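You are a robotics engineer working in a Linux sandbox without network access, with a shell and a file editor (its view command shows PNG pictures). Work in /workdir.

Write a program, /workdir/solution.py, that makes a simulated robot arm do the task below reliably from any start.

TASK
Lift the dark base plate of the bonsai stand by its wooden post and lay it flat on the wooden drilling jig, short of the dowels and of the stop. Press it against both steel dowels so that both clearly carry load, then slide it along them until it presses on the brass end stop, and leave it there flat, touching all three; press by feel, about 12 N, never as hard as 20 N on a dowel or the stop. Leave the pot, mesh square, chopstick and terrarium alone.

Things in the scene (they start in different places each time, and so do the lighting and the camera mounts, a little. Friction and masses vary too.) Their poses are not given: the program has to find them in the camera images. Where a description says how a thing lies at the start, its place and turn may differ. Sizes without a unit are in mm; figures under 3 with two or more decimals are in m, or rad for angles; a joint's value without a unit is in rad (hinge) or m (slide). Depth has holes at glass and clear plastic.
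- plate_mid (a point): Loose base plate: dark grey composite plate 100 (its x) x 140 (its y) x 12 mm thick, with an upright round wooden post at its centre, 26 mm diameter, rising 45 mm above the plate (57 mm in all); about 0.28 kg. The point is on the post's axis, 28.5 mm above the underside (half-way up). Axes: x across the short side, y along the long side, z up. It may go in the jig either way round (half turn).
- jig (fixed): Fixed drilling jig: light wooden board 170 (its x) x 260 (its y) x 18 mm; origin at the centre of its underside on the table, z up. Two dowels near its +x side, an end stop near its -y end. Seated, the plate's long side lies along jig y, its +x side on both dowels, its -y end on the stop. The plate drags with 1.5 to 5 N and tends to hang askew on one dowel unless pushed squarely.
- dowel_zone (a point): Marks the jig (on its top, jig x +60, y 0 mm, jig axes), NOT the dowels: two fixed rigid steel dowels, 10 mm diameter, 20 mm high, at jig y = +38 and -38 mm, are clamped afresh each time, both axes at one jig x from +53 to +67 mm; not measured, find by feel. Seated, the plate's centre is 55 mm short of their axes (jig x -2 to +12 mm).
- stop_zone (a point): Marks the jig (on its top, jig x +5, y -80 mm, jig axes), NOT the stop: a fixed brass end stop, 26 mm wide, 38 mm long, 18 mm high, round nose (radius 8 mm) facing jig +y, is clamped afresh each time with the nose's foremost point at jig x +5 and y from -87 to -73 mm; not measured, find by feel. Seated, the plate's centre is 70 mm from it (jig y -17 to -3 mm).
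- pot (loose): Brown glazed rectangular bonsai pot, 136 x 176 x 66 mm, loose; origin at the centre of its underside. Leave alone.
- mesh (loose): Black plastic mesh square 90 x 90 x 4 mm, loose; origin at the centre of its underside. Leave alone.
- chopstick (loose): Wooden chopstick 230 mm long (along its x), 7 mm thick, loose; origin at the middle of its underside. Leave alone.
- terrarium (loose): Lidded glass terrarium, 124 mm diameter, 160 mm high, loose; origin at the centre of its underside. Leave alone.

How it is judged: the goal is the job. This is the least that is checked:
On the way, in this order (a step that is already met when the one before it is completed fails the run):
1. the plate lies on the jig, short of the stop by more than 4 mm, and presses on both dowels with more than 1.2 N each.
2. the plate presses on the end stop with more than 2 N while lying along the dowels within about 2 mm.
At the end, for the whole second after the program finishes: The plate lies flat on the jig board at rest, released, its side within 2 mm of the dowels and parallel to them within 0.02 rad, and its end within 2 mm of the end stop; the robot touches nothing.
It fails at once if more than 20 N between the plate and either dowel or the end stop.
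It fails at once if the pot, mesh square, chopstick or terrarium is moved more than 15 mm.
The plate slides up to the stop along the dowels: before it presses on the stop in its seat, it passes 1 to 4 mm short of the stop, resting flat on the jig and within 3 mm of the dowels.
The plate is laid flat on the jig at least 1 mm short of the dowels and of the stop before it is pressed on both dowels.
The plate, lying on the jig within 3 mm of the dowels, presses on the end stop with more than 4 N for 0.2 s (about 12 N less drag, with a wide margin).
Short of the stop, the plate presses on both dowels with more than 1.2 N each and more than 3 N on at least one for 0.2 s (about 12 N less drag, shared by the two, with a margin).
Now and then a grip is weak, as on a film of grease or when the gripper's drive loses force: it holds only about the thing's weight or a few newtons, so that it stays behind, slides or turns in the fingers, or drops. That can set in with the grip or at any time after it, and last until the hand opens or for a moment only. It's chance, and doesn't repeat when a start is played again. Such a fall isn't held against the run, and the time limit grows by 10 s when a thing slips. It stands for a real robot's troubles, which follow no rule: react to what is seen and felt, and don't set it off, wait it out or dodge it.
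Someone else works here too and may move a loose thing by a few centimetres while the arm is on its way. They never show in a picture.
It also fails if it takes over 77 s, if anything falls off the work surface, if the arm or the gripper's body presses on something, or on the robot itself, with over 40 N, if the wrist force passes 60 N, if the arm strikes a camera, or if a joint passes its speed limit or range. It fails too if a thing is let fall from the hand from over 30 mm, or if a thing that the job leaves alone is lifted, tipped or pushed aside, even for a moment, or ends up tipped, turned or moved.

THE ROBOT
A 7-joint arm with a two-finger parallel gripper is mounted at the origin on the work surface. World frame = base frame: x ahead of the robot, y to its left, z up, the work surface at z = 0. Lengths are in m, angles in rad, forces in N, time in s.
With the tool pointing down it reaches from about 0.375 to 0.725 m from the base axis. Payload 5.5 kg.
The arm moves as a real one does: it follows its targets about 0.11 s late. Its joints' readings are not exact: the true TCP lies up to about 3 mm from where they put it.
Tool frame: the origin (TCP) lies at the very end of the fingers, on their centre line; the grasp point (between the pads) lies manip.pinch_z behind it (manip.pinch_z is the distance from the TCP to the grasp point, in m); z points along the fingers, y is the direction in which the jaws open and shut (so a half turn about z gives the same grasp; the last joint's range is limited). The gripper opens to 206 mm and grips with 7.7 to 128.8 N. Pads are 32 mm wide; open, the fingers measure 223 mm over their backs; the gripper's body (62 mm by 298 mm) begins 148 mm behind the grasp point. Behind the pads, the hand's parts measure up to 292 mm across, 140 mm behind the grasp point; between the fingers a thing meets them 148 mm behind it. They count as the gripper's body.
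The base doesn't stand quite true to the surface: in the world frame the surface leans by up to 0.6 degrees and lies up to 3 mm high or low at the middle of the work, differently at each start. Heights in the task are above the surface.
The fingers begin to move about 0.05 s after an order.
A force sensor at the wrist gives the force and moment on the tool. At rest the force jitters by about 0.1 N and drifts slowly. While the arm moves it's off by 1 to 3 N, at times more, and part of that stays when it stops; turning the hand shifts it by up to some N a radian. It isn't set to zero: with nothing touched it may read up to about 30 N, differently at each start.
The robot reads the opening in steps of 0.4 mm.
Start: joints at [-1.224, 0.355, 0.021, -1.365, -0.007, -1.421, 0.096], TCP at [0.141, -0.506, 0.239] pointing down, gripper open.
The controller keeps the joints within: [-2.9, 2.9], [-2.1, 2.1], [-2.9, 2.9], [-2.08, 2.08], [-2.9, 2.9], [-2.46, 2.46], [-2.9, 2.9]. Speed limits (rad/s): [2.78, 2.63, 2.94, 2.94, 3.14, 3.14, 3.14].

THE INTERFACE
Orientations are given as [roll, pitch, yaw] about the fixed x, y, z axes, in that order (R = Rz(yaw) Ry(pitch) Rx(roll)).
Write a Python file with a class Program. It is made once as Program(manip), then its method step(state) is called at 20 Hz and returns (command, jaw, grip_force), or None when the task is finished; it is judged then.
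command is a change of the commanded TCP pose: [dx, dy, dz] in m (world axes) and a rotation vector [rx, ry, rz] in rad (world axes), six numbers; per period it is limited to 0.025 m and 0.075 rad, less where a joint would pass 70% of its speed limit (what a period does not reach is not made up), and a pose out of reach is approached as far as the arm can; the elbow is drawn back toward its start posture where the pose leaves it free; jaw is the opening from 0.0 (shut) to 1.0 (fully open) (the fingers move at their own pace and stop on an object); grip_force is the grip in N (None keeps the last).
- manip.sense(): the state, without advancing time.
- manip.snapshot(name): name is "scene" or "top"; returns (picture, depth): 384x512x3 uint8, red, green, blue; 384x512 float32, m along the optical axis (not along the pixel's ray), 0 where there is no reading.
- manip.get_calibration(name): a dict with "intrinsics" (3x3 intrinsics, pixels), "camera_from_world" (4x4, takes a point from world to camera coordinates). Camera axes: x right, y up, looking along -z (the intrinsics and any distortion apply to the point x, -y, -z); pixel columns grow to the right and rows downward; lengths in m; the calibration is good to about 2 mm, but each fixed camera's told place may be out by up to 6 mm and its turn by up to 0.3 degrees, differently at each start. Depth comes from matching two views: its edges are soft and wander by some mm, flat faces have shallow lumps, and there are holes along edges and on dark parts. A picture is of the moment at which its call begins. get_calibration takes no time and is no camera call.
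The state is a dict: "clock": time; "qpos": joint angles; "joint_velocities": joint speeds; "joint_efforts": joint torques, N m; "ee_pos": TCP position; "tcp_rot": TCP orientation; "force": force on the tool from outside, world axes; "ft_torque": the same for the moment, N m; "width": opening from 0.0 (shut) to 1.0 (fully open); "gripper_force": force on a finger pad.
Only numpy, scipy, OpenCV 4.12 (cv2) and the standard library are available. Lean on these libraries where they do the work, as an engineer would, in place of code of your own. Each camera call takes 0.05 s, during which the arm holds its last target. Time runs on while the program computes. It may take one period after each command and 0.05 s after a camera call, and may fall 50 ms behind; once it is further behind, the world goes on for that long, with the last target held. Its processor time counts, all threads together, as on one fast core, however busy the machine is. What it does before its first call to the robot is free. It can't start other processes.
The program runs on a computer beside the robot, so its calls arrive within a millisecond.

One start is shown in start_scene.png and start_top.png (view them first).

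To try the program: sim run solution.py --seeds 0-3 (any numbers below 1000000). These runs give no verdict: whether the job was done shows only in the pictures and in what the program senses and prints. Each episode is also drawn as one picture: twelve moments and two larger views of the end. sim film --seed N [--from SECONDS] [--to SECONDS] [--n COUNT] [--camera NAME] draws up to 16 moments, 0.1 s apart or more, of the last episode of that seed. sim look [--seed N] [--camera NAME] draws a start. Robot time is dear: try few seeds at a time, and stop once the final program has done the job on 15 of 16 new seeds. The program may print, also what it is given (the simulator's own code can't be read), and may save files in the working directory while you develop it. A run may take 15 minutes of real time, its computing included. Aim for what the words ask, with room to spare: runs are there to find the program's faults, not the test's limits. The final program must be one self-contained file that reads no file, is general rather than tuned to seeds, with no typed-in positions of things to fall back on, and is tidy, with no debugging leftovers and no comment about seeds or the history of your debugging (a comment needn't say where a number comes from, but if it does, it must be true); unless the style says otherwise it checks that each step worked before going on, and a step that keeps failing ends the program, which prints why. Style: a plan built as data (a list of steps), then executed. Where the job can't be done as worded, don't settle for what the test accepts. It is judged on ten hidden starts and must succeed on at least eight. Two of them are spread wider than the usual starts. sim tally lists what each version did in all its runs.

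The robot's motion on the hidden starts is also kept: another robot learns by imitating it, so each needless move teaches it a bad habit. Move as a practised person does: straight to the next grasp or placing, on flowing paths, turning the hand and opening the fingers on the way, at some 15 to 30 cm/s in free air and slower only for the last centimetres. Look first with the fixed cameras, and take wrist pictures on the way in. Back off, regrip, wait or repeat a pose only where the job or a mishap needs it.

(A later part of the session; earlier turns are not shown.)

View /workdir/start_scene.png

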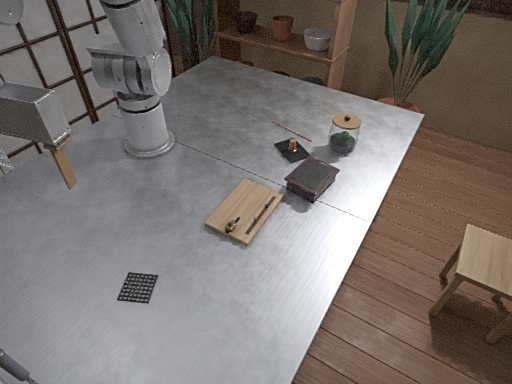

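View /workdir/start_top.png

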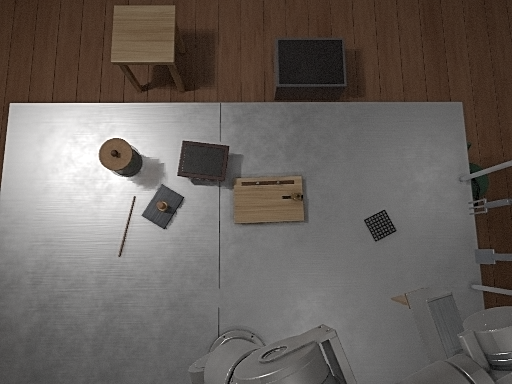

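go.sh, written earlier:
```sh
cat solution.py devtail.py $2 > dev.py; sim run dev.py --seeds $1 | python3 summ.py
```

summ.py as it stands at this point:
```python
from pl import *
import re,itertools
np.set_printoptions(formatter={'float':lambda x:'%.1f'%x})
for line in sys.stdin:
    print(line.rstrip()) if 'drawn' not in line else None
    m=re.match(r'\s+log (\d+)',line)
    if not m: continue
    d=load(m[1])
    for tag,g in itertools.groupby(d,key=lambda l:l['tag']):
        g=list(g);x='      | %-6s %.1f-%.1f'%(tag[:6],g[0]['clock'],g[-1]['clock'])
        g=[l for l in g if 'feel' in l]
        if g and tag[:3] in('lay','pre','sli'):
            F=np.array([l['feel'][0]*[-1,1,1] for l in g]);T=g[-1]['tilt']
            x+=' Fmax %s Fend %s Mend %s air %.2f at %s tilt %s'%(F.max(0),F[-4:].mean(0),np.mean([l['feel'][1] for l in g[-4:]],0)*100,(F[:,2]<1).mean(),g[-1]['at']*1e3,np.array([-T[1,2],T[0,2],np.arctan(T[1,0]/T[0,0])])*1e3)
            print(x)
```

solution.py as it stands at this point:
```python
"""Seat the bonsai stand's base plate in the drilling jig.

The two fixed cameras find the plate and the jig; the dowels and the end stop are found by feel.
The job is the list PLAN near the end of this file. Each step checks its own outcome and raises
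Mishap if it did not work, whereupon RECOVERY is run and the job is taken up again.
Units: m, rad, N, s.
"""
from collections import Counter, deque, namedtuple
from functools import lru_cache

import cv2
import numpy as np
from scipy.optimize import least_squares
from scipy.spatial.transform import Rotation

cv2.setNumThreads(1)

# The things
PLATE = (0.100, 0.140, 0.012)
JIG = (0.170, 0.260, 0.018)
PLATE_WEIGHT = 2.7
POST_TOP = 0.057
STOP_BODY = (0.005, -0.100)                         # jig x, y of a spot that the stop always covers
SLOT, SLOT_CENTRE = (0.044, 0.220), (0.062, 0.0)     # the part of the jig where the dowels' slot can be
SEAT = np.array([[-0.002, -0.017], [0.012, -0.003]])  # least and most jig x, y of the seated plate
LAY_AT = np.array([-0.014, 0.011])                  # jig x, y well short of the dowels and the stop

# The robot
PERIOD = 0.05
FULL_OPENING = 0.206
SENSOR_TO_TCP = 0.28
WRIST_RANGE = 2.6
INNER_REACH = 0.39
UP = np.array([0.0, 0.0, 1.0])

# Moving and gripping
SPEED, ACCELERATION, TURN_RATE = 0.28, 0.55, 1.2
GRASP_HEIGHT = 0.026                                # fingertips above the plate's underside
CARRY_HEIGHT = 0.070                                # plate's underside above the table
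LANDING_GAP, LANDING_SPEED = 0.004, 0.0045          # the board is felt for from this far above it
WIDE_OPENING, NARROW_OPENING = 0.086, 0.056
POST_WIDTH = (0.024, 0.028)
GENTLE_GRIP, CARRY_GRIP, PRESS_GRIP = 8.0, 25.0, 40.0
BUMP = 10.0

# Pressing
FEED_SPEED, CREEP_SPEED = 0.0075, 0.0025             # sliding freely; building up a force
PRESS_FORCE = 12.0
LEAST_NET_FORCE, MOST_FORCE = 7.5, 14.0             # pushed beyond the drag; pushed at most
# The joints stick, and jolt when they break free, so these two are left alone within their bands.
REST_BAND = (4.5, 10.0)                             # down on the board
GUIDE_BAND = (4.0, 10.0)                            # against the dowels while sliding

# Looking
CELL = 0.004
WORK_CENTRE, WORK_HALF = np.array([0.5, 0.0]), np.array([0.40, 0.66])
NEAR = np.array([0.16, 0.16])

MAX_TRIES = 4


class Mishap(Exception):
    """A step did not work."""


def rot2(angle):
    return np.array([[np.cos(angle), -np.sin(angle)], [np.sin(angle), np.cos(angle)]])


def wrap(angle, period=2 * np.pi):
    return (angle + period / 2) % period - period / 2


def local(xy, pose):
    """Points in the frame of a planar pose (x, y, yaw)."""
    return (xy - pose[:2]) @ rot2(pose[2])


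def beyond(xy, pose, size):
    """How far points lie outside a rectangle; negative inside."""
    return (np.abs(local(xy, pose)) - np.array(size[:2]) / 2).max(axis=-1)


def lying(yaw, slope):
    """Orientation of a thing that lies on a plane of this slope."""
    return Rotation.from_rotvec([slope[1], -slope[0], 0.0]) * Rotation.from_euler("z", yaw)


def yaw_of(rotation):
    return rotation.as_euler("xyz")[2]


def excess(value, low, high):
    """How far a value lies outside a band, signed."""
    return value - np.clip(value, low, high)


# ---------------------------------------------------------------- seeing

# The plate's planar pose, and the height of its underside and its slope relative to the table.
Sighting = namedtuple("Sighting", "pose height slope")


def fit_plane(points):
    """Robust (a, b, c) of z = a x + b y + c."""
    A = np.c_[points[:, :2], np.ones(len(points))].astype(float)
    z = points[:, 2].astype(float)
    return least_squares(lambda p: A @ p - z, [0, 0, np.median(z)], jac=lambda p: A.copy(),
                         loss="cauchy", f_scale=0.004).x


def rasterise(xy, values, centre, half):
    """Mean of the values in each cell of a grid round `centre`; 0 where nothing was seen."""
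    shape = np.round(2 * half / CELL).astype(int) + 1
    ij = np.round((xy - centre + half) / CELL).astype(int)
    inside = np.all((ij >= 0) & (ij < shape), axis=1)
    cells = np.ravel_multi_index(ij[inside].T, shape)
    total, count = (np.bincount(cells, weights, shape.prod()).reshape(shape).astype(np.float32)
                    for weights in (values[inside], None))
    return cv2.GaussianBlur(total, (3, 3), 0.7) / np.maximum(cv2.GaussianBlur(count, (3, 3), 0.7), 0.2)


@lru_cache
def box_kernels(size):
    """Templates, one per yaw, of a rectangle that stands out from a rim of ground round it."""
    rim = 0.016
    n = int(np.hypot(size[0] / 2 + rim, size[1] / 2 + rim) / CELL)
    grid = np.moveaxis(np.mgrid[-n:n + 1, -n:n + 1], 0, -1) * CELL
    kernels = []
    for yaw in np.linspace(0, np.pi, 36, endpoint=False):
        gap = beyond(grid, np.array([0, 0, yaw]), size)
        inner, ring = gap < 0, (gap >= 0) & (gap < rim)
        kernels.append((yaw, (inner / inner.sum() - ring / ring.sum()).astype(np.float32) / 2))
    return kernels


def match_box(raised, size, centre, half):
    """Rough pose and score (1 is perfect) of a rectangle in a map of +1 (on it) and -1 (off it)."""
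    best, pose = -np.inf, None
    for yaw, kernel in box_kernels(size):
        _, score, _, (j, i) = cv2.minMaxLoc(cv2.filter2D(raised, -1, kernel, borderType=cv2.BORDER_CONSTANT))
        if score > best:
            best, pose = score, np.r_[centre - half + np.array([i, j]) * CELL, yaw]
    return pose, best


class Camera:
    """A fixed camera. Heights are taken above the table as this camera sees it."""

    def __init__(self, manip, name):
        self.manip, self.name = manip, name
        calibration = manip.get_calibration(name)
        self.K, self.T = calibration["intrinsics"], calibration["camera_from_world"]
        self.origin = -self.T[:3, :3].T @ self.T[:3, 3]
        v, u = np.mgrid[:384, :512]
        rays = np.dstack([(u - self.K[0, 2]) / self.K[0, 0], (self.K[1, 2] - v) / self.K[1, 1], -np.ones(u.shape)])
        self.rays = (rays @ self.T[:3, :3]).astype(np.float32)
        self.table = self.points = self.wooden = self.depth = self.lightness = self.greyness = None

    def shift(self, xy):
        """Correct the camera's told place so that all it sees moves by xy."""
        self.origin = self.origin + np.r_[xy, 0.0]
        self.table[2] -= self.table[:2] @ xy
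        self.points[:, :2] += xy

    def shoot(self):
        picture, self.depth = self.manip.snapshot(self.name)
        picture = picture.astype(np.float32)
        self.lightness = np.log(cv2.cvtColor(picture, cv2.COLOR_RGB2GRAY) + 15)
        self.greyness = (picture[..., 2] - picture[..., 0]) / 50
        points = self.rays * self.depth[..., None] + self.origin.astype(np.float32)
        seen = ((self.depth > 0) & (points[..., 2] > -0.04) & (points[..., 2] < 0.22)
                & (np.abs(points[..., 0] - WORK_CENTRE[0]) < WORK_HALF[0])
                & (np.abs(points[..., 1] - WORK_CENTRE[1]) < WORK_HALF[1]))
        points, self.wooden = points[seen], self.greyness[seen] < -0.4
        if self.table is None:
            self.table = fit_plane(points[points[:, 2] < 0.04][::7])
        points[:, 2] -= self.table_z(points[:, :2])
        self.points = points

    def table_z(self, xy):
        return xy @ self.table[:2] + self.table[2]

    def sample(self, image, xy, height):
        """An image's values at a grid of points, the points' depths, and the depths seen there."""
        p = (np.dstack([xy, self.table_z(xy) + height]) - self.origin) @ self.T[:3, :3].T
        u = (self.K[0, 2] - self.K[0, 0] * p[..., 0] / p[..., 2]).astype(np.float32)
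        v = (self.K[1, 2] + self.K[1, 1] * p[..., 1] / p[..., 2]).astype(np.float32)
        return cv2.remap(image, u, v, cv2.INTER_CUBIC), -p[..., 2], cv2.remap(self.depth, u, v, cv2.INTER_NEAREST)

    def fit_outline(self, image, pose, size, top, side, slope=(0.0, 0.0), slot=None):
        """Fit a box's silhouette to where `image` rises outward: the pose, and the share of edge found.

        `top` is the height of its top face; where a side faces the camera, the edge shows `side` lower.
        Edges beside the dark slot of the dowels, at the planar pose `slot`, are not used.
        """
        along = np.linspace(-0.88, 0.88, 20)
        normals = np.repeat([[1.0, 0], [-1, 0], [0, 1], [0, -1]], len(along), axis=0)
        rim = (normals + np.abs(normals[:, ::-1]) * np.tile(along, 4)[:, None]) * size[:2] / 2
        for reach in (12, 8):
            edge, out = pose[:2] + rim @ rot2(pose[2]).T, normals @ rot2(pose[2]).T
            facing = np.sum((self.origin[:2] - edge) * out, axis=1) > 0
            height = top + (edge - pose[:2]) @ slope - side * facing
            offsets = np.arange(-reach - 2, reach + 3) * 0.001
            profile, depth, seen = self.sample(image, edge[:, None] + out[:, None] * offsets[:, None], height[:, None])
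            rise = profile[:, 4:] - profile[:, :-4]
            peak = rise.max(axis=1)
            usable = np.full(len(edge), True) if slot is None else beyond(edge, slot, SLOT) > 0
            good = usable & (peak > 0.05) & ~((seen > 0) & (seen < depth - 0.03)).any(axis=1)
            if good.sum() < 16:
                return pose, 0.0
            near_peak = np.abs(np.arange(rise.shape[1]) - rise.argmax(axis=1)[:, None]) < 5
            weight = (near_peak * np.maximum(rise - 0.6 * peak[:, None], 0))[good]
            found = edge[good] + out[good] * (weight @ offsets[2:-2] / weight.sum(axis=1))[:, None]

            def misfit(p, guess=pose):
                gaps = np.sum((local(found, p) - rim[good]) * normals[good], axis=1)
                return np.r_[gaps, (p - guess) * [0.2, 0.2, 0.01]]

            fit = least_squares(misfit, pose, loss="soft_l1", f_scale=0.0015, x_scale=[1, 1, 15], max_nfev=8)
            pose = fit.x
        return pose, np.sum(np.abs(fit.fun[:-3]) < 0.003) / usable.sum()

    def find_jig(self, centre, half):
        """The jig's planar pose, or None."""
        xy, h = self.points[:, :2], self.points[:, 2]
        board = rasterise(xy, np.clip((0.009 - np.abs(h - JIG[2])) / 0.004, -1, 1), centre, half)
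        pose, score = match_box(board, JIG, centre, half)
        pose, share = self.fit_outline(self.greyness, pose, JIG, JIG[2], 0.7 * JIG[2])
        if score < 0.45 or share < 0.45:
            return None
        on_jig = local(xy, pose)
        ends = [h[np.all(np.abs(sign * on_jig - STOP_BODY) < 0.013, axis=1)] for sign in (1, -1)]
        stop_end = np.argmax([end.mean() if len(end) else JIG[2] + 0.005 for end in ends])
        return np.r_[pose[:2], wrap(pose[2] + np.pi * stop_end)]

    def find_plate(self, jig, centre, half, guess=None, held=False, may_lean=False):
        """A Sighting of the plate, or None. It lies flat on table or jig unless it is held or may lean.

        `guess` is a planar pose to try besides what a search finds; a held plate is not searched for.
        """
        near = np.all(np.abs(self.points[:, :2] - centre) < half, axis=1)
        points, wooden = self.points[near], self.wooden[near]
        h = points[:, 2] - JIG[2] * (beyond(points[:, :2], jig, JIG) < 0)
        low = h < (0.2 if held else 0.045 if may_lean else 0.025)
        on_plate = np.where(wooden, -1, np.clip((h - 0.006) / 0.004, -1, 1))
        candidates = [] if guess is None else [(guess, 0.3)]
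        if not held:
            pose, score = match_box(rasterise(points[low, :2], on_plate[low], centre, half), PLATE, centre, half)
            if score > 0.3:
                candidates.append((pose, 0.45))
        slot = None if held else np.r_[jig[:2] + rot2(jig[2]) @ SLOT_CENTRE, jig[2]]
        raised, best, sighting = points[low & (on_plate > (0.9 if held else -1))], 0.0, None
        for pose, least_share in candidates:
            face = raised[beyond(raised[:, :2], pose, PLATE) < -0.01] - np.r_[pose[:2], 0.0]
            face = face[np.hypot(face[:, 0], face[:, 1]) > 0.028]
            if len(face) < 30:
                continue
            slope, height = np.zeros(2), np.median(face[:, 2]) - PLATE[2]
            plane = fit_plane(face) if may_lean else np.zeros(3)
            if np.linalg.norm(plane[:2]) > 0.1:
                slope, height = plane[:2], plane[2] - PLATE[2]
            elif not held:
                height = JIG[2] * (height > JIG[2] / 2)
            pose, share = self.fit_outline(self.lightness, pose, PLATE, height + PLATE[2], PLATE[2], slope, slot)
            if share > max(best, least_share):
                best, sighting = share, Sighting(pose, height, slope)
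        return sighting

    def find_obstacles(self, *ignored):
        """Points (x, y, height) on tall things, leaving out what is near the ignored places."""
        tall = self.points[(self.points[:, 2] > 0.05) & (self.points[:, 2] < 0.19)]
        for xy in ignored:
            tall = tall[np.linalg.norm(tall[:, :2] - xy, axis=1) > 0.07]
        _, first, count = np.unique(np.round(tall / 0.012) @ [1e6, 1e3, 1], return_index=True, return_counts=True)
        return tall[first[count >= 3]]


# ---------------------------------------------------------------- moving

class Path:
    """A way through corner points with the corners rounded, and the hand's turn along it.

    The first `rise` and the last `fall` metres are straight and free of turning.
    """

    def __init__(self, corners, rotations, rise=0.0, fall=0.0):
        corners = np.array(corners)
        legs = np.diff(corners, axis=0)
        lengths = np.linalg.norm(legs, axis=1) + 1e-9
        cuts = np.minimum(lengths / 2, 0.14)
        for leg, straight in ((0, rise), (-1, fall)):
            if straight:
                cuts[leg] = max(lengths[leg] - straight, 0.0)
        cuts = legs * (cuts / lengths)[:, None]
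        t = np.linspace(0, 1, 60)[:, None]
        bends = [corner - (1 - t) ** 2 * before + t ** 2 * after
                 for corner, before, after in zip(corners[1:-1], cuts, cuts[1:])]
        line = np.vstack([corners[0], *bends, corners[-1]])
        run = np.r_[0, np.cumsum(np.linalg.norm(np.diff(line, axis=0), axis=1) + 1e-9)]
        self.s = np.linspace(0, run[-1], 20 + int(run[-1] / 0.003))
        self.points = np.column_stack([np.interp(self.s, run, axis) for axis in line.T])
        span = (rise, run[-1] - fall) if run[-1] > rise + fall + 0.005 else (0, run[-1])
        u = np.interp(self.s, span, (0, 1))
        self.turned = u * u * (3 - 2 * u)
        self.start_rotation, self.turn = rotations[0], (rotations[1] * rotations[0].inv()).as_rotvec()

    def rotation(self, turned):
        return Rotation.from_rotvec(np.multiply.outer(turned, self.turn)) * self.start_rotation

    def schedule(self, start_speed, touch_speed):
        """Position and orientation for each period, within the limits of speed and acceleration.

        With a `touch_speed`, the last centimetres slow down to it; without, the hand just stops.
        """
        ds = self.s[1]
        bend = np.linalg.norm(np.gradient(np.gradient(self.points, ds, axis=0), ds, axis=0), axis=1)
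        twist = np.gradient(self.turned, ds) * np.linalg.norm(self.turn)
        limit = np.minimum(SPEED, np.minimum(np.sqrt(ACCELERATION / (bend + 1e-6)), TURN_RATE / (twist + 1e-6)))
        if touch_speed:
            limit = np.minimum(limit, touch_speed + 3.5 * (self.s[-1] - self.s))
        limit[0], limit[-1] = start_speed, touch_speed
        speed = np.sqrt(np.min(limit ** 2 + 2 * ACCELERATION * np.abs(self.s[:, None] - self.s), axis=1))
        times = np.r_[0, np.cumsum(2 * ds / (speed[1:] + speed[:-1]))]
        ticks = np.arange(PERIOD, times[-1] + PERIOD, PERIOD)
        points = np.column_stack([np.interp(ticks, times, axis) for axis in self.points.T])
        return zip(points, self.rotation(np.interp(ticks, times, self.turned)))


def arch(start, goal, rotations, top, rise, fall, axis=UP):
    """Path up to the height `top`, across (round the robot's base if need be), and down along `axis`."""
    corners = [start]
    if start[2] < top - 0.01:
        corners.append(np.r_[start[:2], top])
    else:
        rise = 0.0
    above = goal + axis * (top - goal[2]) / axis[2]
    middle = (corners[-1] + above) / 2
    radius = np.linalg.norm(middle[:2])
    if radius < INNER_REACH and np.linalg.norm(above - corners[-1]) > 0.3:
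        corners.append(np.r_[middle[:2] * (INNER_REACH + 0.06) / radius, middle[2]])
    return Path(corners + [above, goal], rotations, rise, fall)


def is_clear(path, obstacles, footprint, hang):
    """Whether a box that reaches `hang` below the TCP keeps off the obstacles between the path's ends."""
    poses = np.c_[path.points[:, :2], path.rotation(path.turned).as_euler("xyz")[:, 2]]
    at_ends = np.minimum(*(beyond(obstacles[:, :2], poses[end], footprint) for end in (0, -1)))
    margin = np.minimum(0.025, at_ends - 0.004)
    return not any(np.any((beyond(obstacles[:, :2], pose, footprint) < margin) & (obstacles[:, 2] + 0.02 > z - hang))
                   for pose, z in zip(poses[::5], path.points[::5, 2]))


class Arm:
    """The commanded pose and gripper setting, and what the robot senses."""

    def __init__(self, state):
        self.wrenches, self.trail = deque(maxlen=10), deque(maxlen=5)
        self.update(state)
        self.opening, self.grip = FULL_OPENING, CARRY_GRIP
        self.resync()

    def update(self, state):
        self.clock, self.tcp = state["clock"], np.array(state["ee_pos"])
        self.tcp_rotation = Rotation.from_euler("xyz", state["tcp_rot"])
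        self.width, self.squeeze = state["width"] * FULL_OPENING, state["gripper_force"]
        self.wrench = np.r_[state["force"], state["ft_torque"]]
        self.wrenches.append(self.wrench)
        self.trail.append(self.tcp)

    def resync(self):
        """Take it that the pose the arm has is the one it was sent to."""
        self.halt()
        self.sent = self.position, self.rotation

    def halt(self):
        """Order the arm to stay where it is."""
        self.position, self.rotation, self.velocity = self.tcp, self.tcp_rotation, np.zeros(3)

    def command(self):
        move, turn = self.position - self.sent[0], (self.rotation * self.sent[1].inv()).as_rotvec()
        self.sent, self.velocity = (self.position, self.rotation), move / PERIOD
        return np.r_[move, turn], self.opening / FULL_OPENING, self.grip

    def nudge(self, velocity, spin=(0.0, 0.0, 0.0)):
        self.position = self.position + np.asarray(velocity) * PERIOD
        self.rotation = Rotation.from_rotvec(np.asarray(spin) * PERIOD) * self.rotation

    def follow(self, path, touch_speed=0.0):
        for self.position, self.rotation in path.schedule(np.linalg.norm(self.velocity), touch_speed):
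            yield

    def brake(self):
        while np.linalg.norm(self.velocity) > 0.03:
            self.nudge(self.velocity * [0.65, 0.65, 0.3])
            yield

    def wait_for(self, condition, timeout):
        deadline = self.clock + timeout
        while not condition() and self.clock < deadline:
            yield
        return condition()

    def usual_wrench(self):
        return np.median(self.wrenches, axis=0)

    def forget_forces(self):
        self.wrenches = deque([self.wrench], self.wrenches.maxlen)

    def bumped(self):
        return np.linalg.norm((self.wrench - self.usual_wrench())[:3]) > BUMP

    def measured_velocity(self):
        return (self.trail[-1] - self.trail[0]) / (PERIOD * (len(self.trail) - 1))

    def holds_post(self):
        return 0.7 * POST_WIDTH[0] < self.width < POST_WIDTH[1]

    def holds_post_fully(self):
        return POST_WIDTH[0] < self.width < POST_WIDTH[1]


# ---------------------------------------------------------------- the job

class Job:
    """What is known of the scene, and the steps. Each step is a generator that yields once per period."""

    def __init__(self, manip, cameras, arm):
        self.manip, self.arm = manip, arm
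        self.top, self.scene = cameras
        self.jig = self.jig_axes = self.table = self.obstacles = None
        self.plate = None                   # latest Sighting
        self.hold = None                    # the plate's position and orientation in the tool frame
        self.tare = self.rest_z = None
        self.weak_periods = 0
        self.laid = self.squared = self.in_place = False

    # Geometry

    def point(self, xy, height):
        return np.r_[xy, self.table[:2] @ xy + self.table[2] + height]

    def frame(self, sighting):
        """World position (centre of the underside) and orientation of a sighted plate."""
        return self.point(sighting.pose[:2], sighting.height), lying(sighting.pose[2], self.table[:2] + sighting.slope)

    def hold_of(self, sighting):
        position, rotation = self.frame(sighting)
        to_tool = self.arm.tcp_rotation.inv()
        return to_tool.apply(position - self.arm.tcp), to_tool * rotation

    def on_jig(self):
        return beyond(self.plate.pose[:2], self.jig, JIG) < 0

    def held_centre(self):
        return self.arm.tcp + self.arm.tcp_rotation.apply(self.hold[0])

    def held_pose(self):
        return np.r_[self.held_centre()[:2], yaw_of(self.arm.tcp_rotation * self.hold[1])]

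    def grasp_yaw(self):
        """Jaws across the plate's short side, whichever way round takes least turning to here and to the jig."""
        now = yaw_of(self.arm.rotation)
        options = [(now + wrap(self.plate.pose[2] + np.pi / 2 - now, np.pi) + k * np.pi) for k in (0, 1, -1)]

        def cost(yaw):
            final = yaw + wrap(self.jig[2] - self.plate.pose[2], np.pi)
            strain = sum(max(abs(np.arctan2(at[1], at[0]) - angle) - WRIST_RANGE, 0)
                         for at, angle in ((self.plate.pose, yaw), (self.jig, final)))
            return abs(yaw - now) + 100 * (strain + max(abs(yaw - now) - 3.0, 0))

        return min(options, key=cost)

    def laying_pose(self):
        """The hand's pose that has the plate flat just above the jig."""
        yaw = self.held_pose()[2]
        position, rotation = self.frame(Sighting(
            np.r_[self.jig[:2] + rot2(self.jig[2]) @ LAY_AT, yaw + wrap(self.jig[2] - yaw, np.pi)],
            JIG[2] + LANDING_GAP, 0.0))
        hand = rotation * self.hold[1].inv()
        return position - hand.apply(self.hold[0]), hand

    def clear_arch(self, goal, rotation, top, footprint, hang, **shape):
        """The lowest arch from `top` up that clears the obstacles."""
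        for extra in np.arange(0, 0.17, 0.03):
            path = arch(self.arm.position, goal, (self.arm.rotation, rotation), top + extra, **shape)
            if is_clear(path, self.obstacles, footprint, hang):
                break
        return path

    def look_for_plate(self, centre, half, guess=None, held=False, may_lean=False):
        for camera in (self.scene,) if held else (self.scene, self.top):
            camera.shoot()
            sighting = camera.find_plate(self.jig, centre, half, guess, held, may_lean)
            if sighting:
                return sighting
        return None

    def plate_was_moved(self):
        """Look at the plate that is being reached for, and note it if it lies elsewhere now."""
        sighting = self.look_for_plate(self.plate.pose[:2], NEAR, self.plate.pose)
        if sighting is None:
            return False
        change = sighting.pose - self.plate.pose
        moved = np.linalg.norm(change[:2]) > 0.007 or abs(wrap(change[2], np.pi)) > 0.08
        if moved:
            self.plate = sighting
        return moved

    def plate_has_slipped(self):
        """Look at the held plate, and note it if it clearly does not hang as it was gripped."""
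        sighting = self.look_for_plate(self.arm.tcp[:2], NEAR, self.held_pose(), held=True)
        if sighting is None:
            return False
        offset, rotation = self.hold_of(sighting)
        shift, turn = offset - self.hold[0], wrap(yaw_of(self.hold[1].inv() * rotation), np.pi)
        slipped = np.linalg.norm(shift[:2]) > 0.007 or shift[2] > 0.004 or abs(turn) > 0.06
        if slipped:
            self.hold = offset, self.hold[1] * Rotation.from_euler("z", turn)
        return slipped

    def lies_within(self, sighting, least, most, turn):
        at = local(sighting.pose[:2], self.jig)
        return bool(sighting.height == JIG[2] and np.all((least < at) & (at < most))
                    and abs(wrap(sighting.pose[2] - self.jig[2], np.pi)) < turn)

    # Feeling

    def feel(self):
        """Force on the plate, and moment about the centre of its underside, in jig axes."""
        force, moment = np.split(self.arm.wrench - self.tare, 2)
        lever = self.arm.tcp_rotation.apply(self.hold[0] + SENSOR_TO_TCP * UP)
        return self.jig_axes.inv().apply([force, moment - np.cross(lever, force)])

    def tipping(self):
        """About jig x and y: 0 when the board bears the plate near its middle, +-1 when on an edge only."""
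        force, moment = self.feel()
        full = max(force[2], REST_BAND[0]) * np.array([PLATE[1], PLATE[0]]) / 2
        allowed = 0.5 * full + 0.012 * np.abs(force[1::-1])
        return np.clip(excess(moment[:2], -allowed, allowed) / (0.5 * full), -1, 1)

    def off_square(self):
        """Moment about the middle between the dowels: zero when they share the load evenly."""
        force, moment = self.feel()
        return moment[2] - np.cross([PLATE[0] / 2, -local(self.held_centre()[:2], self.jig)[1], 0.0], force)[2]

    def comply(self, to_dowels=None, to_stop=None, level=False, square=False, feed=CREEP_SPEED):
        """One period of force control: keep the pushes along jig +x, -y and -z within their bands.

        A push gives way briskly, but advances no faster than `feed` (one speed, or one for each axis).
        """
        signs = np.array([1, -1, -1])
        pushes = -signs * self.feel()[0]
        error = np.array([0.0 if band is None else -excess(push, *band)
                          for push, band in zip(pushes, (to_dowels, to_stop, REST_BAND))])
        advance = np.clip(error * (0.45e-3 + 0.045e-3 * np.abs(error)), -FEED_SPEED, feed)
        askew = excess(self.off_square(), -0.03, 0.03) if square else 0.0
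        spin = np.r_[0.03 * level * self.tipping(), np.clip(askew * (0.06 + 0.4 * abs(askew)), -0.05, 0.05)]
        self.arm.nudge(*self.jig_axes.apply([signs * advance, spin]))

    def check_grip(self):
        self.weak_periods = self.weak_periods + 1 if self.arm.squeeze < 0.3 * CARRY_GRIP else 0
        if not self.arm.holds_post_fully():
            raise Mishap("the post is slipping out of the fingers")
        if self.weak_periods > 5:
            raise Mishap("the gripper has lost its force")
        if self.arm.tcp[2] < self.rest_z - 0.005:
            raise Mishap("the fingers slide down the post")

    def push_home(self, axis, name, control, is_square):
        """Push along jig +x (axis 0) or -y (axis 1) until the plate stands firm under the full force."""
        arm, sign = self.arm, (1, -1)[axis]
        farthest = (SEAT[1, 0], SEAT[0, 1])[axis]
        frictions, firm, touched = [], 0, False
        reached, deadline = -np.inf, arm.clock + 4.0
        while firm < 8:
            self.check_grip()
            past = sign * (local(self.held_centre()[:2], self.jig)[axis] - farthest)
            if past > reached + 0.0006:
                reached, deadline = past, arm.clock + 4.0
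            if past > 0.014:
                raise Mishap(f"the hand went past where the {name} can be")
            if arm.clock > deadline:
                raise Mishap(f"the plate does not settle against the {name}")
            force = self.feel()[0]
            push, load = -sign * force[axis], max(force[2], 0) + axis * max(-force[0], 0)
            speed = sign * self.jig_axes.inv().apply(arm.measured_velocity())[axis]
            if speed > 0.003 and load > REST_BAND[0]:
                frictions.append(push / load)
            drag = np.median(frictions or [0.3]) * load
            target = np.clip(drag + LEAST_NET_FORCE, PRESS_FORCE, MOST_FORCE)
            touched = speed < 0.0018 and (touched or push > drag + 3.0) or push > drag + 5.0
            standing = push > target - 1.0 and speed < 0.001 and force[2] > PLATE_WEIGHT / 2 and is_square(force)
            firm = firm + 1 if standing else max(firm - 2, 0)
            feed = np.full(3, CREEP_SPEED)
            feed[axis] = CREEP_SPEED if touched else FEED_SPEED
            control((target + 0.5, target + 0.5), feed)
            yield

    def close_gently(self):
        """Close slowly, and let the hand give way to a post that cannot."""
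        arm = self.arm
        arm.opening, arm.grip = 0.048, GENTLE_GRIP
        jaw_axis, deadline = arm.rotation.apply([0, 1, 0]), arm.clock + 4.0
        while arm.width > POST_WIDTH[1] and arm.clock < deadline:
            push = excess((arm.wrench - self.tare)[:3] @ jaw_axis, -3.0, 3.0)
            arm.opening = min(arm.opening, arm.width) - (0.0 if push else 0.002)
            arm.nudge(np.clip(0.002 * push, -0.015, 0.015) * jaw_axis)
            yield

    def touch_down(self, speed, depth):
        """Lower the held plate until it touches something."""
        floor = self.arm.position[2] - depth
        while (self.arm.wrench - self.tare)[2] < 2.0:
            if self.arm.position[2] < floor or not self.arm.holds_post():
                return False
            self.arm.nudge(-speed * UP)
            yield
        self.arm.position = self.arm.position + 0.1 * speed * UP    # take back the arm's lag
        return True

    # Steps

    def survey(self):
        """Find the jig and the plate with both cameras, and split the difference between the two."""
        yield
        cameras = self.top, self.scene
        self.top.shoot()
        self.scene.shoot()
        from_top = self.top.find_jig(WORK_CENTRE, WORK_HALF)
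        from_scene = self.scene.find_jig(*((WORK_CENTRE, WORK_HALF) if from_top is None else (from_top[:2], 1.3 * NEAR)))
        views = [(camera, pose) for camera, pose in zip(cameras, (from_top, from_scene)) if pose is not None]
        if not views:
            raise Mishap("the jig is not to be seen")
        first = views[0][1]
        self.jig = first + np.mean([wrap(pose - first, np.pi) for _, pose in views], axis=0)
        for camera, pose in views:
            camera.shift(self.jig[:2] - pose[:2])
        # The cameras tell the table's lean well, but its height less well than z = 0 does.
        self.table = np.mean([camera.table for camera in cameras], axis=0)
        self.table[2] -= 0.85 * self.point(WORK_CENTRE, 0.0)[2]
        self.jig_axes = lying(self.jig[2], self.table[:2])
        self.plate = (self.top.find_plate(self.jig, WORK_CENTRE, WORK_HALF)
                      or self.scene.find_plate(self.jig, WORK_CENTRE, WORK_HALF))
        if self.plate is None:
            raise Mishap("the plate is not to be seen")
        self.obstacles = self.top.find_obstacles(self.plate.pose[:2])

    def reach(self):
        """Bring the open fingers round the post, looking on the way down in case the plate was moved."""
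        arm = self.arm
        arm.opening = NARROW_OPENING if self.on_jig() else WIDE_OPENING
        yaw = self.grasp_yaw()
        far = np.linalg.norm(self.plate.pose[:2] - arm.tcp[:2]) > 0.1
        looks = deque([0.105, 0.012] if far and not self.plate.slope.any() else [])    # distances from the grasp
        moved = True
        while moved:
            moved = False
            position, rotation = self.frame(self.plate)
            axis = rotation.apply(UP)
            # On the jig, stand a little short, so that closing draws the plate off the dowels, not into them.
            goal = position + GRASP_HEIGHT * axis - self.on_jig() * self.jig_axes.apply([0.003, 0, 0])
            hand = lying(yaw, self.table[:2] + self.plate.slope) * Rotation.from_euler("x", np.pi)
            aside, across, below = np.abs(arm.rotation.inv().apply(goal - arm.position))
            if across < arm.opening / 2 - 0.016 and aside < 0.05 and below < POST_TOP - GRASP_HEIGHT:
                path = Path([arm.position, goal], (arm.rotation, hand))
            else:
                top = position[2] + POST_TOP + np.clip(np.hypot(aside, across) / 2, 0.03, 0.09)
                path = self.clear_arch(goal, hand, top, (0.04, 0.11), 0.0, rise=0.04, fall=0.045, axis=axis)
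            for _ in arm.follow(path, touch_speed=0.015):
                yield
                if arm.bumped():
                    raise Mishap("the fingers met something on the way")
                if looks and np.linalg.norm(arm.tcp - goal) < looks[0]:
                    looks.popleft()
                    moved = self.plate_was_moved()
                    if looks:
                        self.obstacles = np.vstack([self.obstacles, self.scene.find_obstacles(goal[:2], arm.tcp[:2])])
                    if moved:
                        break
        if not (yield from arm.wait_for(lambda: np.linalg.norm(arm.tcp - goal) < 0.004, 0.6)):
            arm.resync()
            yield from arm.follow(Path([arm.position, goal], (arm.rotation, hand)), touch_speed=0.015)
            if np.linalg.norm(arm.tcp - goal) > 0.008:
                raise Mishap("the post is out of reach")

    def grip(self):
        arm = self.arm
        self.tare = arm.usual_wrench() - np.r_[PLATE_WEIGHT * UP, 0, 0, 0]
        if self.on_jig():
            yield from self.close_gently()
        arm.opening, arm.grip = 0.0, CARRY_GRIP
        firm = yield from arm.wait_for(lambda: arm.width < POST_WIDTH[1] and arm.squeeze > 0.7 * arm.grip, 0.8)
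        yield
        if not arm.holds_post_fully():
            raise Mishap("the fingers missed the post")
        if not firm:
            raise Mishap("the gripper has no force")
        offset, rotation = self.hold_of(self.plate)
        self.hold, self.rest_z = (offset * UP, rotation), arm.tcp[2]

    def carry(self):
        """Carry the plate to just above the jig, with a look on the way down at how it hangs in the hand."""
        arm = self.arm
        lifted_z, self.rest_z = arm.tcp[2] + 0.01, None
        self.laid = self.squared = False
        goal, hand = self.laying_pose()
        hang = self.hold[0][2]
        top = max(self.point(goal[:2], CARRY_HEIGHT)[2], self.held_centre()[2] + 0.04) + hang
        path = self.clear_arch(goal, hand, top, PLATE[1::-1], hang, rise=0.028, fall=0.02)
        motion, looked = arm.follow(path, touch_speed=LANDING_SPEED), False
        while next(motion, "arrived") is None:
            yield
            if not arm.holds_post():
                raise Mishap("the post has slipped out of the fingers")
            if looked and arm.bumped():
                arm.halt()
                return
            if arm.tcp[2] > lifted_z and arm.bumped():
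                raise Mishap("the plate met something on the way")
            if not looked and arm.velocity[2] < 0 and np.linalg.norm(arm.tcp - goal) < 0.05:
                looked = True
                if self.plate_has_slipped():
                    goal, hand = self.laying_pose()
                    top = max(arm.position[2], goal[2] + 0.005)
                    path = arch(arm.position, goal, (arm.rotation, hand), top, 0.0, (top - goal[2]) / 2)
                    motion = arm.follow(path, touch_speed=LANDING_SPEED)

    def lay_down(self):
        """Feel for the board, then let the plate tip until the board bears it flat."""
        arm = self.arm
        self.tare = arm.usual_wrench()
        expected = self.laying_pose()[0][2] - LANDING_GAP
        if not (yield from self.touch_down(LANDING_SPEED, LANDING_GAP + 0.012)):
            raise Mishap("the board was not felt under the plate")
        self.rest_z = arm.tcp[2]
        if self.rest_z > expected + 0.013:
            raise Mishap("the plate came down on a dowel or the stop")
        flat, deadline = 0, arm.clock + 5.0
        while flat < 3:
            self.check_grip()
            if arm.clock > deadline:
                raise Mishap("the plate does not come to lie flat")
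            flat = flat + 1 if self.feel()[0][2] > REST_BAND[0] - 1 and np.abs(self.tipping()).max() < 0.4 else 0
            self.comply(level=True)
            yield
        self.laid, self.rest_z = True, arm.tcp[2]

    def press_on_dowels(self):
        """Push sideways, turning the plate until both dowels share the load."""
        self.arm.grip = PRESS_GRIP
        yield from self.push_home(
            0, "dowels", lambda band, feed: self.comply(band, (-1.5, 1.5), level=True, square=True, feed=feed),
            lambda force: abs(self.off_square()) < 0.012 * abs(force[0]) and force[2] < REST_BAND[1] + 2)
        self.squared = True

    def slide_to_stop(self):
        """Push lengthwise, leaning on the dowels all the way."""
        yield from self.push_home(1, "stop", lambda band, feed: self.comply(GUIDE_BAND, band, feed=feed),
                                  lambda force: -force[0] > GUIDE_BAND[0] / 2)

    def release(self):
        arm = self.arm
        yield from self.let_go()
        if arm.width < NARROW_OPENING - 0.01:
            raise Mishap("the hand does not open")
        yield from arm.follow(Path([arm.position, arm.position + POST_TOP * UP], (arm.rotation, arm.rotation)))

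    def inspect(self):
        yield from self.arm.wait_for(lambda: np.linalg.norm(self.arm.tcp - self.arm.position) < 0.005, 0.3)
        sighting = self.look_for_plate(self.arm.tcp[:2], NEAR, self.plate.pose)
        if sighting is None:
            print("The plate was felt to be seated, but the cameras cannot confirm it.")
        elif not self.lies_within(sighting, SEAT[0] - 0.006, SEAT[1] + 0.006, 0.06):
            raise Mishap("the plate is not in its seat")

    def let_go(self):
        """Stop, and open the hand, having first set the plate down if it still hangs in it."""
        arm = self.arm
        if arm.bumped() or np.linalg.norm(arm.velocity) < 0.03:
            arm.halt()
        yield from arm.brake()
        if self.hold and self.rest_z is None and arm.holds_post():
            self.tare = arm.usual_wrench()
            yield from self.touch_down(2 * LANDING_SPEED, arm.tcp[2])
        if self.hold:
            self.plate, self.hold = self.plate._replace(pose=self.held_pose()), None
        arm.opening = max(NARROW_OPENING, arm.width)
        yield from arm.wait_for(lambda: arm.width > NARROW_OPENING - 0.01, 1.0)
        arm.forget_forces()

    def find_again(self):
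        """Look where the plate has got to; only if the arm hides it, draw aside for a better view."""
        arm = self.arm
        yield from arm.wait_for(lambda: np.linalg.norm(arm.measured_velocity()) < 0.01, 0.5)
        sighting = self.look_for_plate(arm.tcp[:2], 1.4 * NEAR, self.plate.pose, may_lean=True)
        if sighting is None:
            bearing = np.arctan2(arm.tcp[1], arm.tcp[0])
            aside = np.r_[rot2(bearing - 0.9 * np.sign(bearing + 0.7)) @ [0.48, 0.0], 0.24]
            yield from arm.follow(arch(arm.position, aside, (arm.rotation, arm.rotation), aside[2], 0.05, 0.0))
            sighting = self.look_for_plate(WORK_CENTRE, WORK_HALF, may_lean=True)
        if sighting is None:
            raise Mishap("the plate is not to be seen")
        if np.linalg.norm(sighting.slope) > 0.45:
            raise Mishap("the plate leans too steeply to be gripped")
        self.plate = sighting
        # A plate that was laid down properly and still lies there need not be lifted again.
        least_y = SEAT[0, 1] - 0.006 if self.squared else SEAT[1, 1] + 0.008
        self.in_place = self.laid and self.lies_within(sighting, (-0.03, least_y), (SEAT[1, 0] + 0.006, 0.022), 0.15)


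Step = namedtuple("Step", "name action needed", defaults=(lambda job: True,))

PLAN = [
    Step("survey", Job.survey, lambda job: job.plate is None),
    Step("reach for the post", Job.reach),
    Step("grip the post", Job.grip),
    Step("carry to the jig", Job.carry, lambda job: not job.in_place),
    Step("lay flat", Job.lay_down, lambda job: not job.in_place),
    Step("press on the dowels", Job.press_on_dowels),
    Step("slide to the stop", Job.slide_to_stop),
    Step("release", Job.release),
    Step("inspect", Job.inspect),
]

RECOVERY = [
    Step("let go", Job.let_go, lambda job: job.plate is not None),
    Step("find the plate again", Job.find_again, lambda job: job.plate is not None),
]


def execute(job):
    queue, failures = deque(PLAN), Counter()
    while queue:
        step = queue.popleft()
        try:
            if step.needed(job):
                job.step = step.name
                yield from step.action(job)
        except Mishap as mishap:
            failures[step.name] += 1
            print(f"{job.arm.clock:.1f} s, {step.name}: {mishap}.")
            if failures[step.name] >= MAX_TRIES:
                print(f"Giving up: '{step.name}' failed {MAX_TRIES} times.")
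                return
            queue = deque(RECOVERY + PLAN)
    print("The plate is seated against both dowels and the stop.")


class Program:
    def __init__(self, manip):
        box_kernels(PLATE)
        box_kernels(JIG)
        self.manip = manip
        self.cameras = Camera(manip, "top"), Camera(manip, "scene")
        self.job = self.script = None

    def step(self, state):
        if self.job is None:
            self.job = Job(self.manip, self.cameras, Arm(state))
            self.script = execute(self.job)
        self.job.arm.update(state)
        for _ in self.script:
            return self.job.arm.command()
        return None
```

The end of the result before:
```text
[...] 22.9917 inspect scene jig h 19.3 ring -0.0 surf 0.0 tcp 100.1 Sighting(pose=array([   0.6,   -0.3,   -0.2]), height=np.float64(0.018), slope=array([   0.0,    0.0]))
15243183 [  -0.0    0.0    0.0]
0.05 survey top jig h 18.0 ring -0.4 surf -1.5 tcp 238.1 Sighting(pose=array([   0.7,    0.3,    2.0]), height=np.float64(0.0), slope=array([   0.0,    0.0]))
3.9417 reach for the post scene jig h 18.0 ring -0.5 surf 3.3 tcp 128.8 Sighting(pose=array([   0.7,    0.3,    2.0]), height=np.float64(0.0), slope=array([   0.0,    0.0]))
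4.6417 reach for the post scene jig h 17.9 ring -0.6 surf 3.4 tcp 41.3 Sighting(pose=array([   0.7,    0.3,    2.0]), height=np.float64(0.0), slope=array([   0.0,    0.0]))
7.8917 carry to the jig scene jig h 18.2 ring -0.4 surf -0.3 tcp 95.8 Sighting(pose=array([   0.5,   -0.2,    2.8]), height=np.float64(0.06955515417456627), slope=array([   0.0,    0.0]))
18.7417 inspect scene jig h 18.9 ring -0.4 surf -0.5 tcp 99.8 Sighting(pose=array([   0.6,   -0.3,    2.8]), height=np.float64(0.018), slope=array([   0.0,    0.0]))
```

```bash
cd /workdir; python3 - <<'E'
s=open('solution.py').read()
def rep(a,b):
    global s
    assert s.count(a)==1,(a,s.count(a)); s=s.replace(a,b)
def between(a,b,new):
    global s
    i=s.index(a);j=s.index(b,i);s=s[:i]+new+s[j:]
between("    def tipping(self)","    def close_gently",'''    def tipping(self):
        """About jig x and y: 0 when the board bears the plate near its middle, +-1 when on an edge only."""
        force, moment = self.feel()
        half = max(force[2], REST_BAND[0]) * np.array([PLATE[1], PLATE[0]]) / 4
        return np.clip(excess(moment[:2], -half, half) / half, -1, 1)

    def off_square(self):
        """Moment of the dowels' forces about the middle between them: zero when they share the load evenly."""
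        force, moment = self.feel()
        rubbing = 0.04 * np.clip(force[1], -3.0, 3.0)    # friction along y acts near the plate's +x side
        return moment[2] - rubbing - local(self.held_centre()[:2], self.jig)[1] * force[0]

    def comply(self, to_dowels=None, to_stop=None, feed=(0.0, 0.0), spin=(0.0, 0.0, 0.0)):
        """One period of force control: keep the pushes along jig +x, -y and -z within their bands.

        The sideways pushes give way briskly, but advance no faster than `feed`.
        """
        signs = np.array([1, -1, -1])
        pushes = -signs * self.feel()[0]
        error = np.array([0.0 if band is None else -excess(push, *band)
                          for push, band in zip(pushes, (to_dowels, to_stop, REST_BAND))])
        advance = np.clip(error * (0.45e-3 + 0.045e-3 * np.abs(error)),
                          [-FEED_SPEED, -FEED_SPEED, -CREEP_SPEED], [*feed, CREEP_SPEED])
        self.arm.nudge(*self.jig_axes.apply([signs * advance, spin]))

    def check_grip(self):
        self.weak_periods = self.weak_periods + 1 if self.arm.squeeze < 0.5 * self.arm.grip else 0
        if not self.arm.holds_post_fully():
            raise Mishap("the post is slipping out of the fingers")
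        if self.weak_periods > 5:
            raise Mishap("the gripper has lost its force")
        if self.arm.tcp[2] < self.rest_z - 0.005:
            raise Mishap("the fingers slide down the post")

    def close_gently_marker(self):
''')
rep("    def close_gently_marker(self):\n","")
between("    def lay_down(self)","    def release(self)",'''    def touch_board(self):
        arm = self.arm
        self.tare = arm.usual_wrench()
        expected = self.laying_pose()[0][2] - LANDING_GAP
        early = arm.bumped()
        if not early and not (yield from self.touch_down(LANDING_SPEED, LANDING_GAP + 0.012)):
            raise Mishap("the board was not felt under the plate")
        self.laid, self.rest_z = True, arm.tcp[2]
        if early or self.rest_z > expected + 0.013:
            raise Mishap("the plate came down sooner than expected")

    def lay_flat(self):
        """Let the plate tip until the board bears it near its middle."""
        flat, deadline = 0, self.arm.clock + 5.0
        while flat < 3:
            self.check_grip()
            if self.arm.clock > deadline:
                raise Mishap("the plate does not come to lie flat")
            tipping, borne = self.tipping(), self.feel()[0][2]
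            flat = flat + 1 if borne > REST_BAND[0] - 0.5 and np.abs(tipping).max() < 0.4 else 0
            self.comply(spin=np.r_[0.03 * tipping * (borne > 2.0), 0.0])
            yield
        self.rest_z = self.arm.tcp[2]

    def push_home(self, axis, name, side_band, squareness):
        """Push along jig +x (axis 0) or -y (axis 1) until the plate stands firm under the full force.

        Meanwhile the push along the other axis stays in `side_band`, and the hand turns so that the
        load on the dowels acts within `squareness` of the middle between them.
        """
        arm, sign = self.arm, (1, -1)[axis]
        arm.grip = PRESS_GRIP
        farthest = (SEAT[1, 0], SEAT[0, 1])[axis]
        frictions, firm, touched = [], 0, False
        reached = deadline = -np.inf
        while firm < 8:
            self.check_grip()
            past = sign * (local(self.held_centre()[:2], self.jig)[axis] - farthest)
            if past > reached + 0.0006:
                reached, deadline = past, arm.clock + 4.0
            if past > 0.014:
                raise Mishap(f"the hand went past where the {name} can be")
            if arm.clock > deadline:
                raise Mishap(f"the plate does not settle against the {name}")

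            force, askew = self.feel()[0], self.off_square()
            push, on_dowels, on_board = -sign * force[axis], max(-force[0], 0.0), max(force[2], 0.0)
            rubbing = on_board + axis * on_dowels
            speed = sign * self.jig_axes.inv().apply(arm.measured_velocity())[axis]
            if speed > 0.003 and rubbing > REST_BAND[0]:
                frictions.append(push / rubbing)
            drag = np.median(frictions or [0.3]) * rubbing
            target = np.clip(drag + LEAST_NET_FORCE, PRESS_FORCE, MOST_FORCE)
            touched = push > drag + 5.0 or speed < 0.0018 and (touched or push > drag + 3.0)
            resting = on_board > 2.0
            standing = push > target - 1.0 and speed < 0.001 and resting and abs(askew) < squareness * on_dowels
            firm = firm + 1 if standing else max(firm - 2, 0)

            bands, feed = [side_band] * 2, [CREEP_SPEED] * 2
            bands[axis], feed[axis] = (target + 0.5,) * 2, FEED_SPEED if resting and not touched else CREEP_SPEED
            twist = excess(askew, *np.array([-3.0, 3.0]) * squareness) * (on_dowels > 3.0)
            self.comply(*bands, feed, (0.0, 0.0, np.clip(twist * (0.08 + 0.3 * abs(twist)), -0.04, 0.04)))
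            yield
        self.squared = True

''')
rep('''                looked = True
                if self.plate_has_slipped():''','''                # A light grip lets the plate settle, and lets the post slide rather than jam if it lands early.
                looked, arm.grip = True, GENTLE_GRIP
                if self.plate_has_slipped():''')
between("Step = namedtuple","RECOVERY",'''Step = namedtuple("Step", "name action arguments needed", defaults=({}, lambda job: True))

PLAN = [
    Step("survey", Job.survey, needed=lambda job: job.plate is None),
    Step("reach for the post", Job.reach),
    Step("grip the post", Job.grip),
    Step("carry to the jig", Job.carry, needed=lambda job: not job.in_place),
    Step("touch the board", Job.touch_board, needed=lambda job: not job.in_place),
    Step("lay flat", Job.lay_flat),
    Step("press on the dowels", Job.push_home, dict(axis=0, name="dowels", side_band=(-2.5, 2.5), squareness=0.011)),
    Step("slide to the stop", Job.push_home, dict(axis=1, name="stop", side_band=GUIDE_BAND, squareness=0.026)),
    Step("release", Job.release),
    Step("inspect", Job.inspect),
]

''')
rep("Job.let_go, lambda","Job.let_go, needed=lambda");rep("Job.find_again, lambda","Job.find_again, needed=lambda")
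rep("step.action(job)","step.action(job, **step.arguments)")
rep("REST_BAND = (4.5, 10.0) ","REST_BAND = (5.0, 14.0) ")
rep("GUIDE_BAND = (4.0, 10.0)","GUIDE_BAND = (5.0, 11.0)")
open('solution.py','w').write(s)
E
sed -i "s/tag\[:3\] in('lay'/tag[:3] in('tou','lay'/; s/air %.2f at/sq %.0f air %.2f at/; s/,(F\[:,2\]<1).mean()/,np.mean([l['sq'] for l in g[-6:]])\/F[-6:,0].mean()*1e3,(F[:,2]<1.5).mean()/" summ.py
sh go.sh 4-7
```

```text
seed 4: ran (20.92 s, 0.28 s of it while the program computed)
  peaks (forces smoothed over 0.04 s; joint_speed as a share of its limit): {'wrist_N': 19.46, 'joint_speed': 0.18}
  printed:
    log 34335277
      | lay fl 8.0-9.4 Fmax [1.2 0.2 4.7] Fend [1.0 -0.5 4.5] Mend [13.1 -2.0 0.0] sq 36 air 0.00 at [-13.8 10.6] tilt [-0.8 0.0 -0.1]
      | press  9.5-14.1 Fmax [11.7 0.2 7.6] Fend [11.4 0.0 7.5] Mend [-0.4 -25.8 -1.3] sq 9 air 0.10 at [9.1 10.4] tilt [-0.8 5.5 3.7]
      | slide  14.2-18.7 Fmax [13.5 11.9 9.9] Fend [13.0 11.7 9.5] Mend [-12.9 -23.4 21.5] sq -9 air 0.00 at [9.2 -15.3] tilt [2.0 5.8 -9.0]
      0.05 look top sc 0.71 sh [0.89] h 0.0000 sl [0. 0.] injig [-0.206   0.3711] 1.190
      3.52 look scene sc 0.67 sh [0.86, 0.85] h 0.0000 sl [0. 0.] injig [-0.2098  0.3699] 1.205
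      4.28 look scene sc 0.60 sh [0.69, 0.69] h 0.0000 sl [0. 0.] injig [-0.2106  0.3699] 1.198
      7.03 look scene sc 0.00 sh [0.71] h 0.0671 sl [0. 0.] injig [-0.0262  0.0225] 0.034 dhold [ 0.0028  0.0029 -0.0012] 0.023
      19.57 look scene sc 0.68 sh [0.74, 0.74] h 0.0180 sl [0. 0.] injig [ 0.0081 -0.0097] -0.009
    The plate is seated against both dowels and the stop.
seed 5: ran (17.12 s, 0.28 s of it while the program computed)
  peaks (forces smoothed over 0.04 s; joint_speed as a share of its limit): {'wrist_N': 21.13, 'joint_speed': 0.48}
  printed:
    log 34330298
      | touch  7.8-8.5 Fmax [0.5 0.4 1.8] Fend [-0.1 -0.2 1.4] Mend [5.8 8.9 0.6] sq -86 air 0.62 at [-13.9 10.6] tilt [1.0 0.1 -0.1]
      | lay fl 8.6-8.7 Fmax [2.8 1.1 14.1] Fend [1.4 0.5 8.5] Mend [-2.8 7.7 -0.2] sq -5 air 0.00 at [-13.7 10.6] tilt [1.0 -0.2 -0.1]
      | press  8.7-11.2 Fmax [11.7 1.8 17.3] Fend [11.5 1.6 14.2] Mend [1.9 -17.0 -9.8] sq -3 air 0.02 at [-2.9 11.0] tilt [1.7 -1.1 -9.0]
      | slide  11.2-14.9 Fmax [12.2 14.3 15.4] Fend [11.5 13.7 14.3] Mend [-32.1 -18.2 9.6] sq -6 air 0.00 at [-2.9 -3.1] tilt [5.0 -1.4 -13.8]
      0.05 look top sc 0.70 sh [0.99] h 0.0000 sl [0. 0.] injig [-0.0875  0.2188] -1.485
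      3.52 look scene sc 0.55 sh [0.62, 0.53] h 0.0000 sl [0. 0.] injig [-0.0896  0.2174] -1.467
      4.22 look scene sc 0.48 sh [0.34, 0.39] h 0.0000 sl [0. 0.] injig [-0.0928  0.2173] -1.464
      6.78 look scene sc 0.00 sh [0.46] h 0.0553 sl [0. 0.] injig [-0.0224  0.0289] -0.048 dhold [-0.001  -0.0006  0.0079] 0.012
      15.78 look scene sc 0.62 sh [0.58, 0.56] h 0.0180 sl [0. 0.] injig [ 0.0016 -0.0034] -0.018
    The plate is seated against both dowels and the stop.
seed 6: ran (21.44 s, 0.24 s of it while the program computed)
  peaks (forces smoothed over 0.04 s; joint_speed as a share of its limit): {'wrist_N': 21.73, 'joint_speed': 0.49}
  printed:
    log 34349071
      | touch  7.9-9.2 Fmax [0.4 0.3 1.5] Fend [-0.1 -0.0 0.5] Mend [0.8 4.9 -0.3] sq 28 air 1.00 at [-13.9 10.6] tilt [1.0 -0.0 -0.0]
      | lay fl 9.2-9.5 Fmax [2.8 0.9 11.2] Fend [1.4 -0.2 5.6] Mend [12.4 12.5 -0.6] sq 8 air 0.00 at [-13.3 10.6] tilt [0.9 -0.8 -0.1]
      | press  9.6-13.4 Fmax [11.7 1.1 16.2] Fend [11.5 1.0 14.2] Mend [10.9 8.0 -9.8] sq -1 air 0.00 at [10.0 10.6] tilt [1.1 -1.5 -0.7]
      | slide  13.5-19.2 Fmax [12.1 14.0 15.9] Fend [10.9 13.7 13.0] Mend [-30.5 4.9 21.4] sq -7 air 0.00 at [9.9 -15.4] tilt [4.3 -1.5 -7.7]
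      0.05 look top sc 0.70 sh [0.99] h 0.0000 sl [0. 0.] injig [-0.064   0.3173] -0.894
      3.74 look scene sc 0.66 sh [0.85, 0.85] h 0.0000 sl [0. 0.] injig [-0.0629  0.3158] -0.899
      4.49 look scene sc 0.59 sh [0.82, 0.82] h 0.0000 sl [0. 0.] injig [-0.0633  0.3161] -0.885
      6.94 look scene sc 0.00 sh [0.64] h 0.0631 sl [0. 0.] injig [-0.0161  0.0306] -0.004 dhold [0.0009 0.0015 0.0002] 0.015
      20.09 look scene sc 0.63 sh [0.63, 0.6] h 0.0180 sl [0. 0.] injig [ 0.0071 -0.0144] -0.018
    The plate is seated against both dowels and the stop.
seed 7: ran (18.34 s, 0.29 s of it while the program computed)
  peaks (forces smoothed over 0.04 s; joint_speed as a share of its limit): {'wrist_N': 24.84, 'joint_speed': 0.36}
  printed:
    log 34344845
      | touch  7.7-8.2 Fmax [0.1 0.1 1.5] Fend [-0.0 -0.3 0.5] Mend [8.9 0.8 0.3] sq 6782 air 0.90 at [-13.9 10.6] tilt [0.8 0.0 0.1]
      | lay fl 8.2-8.3 Fmax [-0.3 0.6 13.5] Fend [-1.1 0.2 10.5] Mend [17.3 16.9 1.2] sq 7 air 0.00 at [-13.8 10.5] tilt [0.7 -0.2 0.1]
      | press  8.4-11.8 Fmax [11.9 1.8 27.9] Fend [11.6 0.7 14.3] Mend [11.2 -25.7 -12.0] sq -3 air 0.00 at [1.5 10.2] tilt [0.5 3.4 4.1]
      | slide  11.8-16.1 Fmax [13.0 11.8 15.0] Fend [10.7 11.7 13.5] Mend [-15.6 -32.3 14.7] sq -8 air 0.00 at [1.5 -10.9] tilt [3.2 3.4 -1.2]
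      0.05 look top sc 0.74 sh [0.96] h 0.0000 sl [0. 0.] injig [-0.2334  0.3193] -0.569
      3.39 look scene sc 0.64 sh [0.81, 0.81] h 0.0000 sl [0. 0.] injig [-0.2318  0.3207] -0.566
      4.09 look scene sc 0.59 sh [0.76, 0.79] h 0.0000 sl [0. 0.] injig [-0.2323  0.3213] -0.556
      6.74 look scene sc 0.00 sh [0.6] h 0.0613 sl [0. 0.] injig [-0.0225  0.0299] 0.004 dhold [0.     0.0015 0.0022] 0.021
      16.99 look scene sc 0.67 sh [0.73, 0.73] h 0.0180 sl [0. 0.] injig [ 0.0043 -0.0099] -0.004
    The plate is seated against both dowels and the stop.
4 run
```

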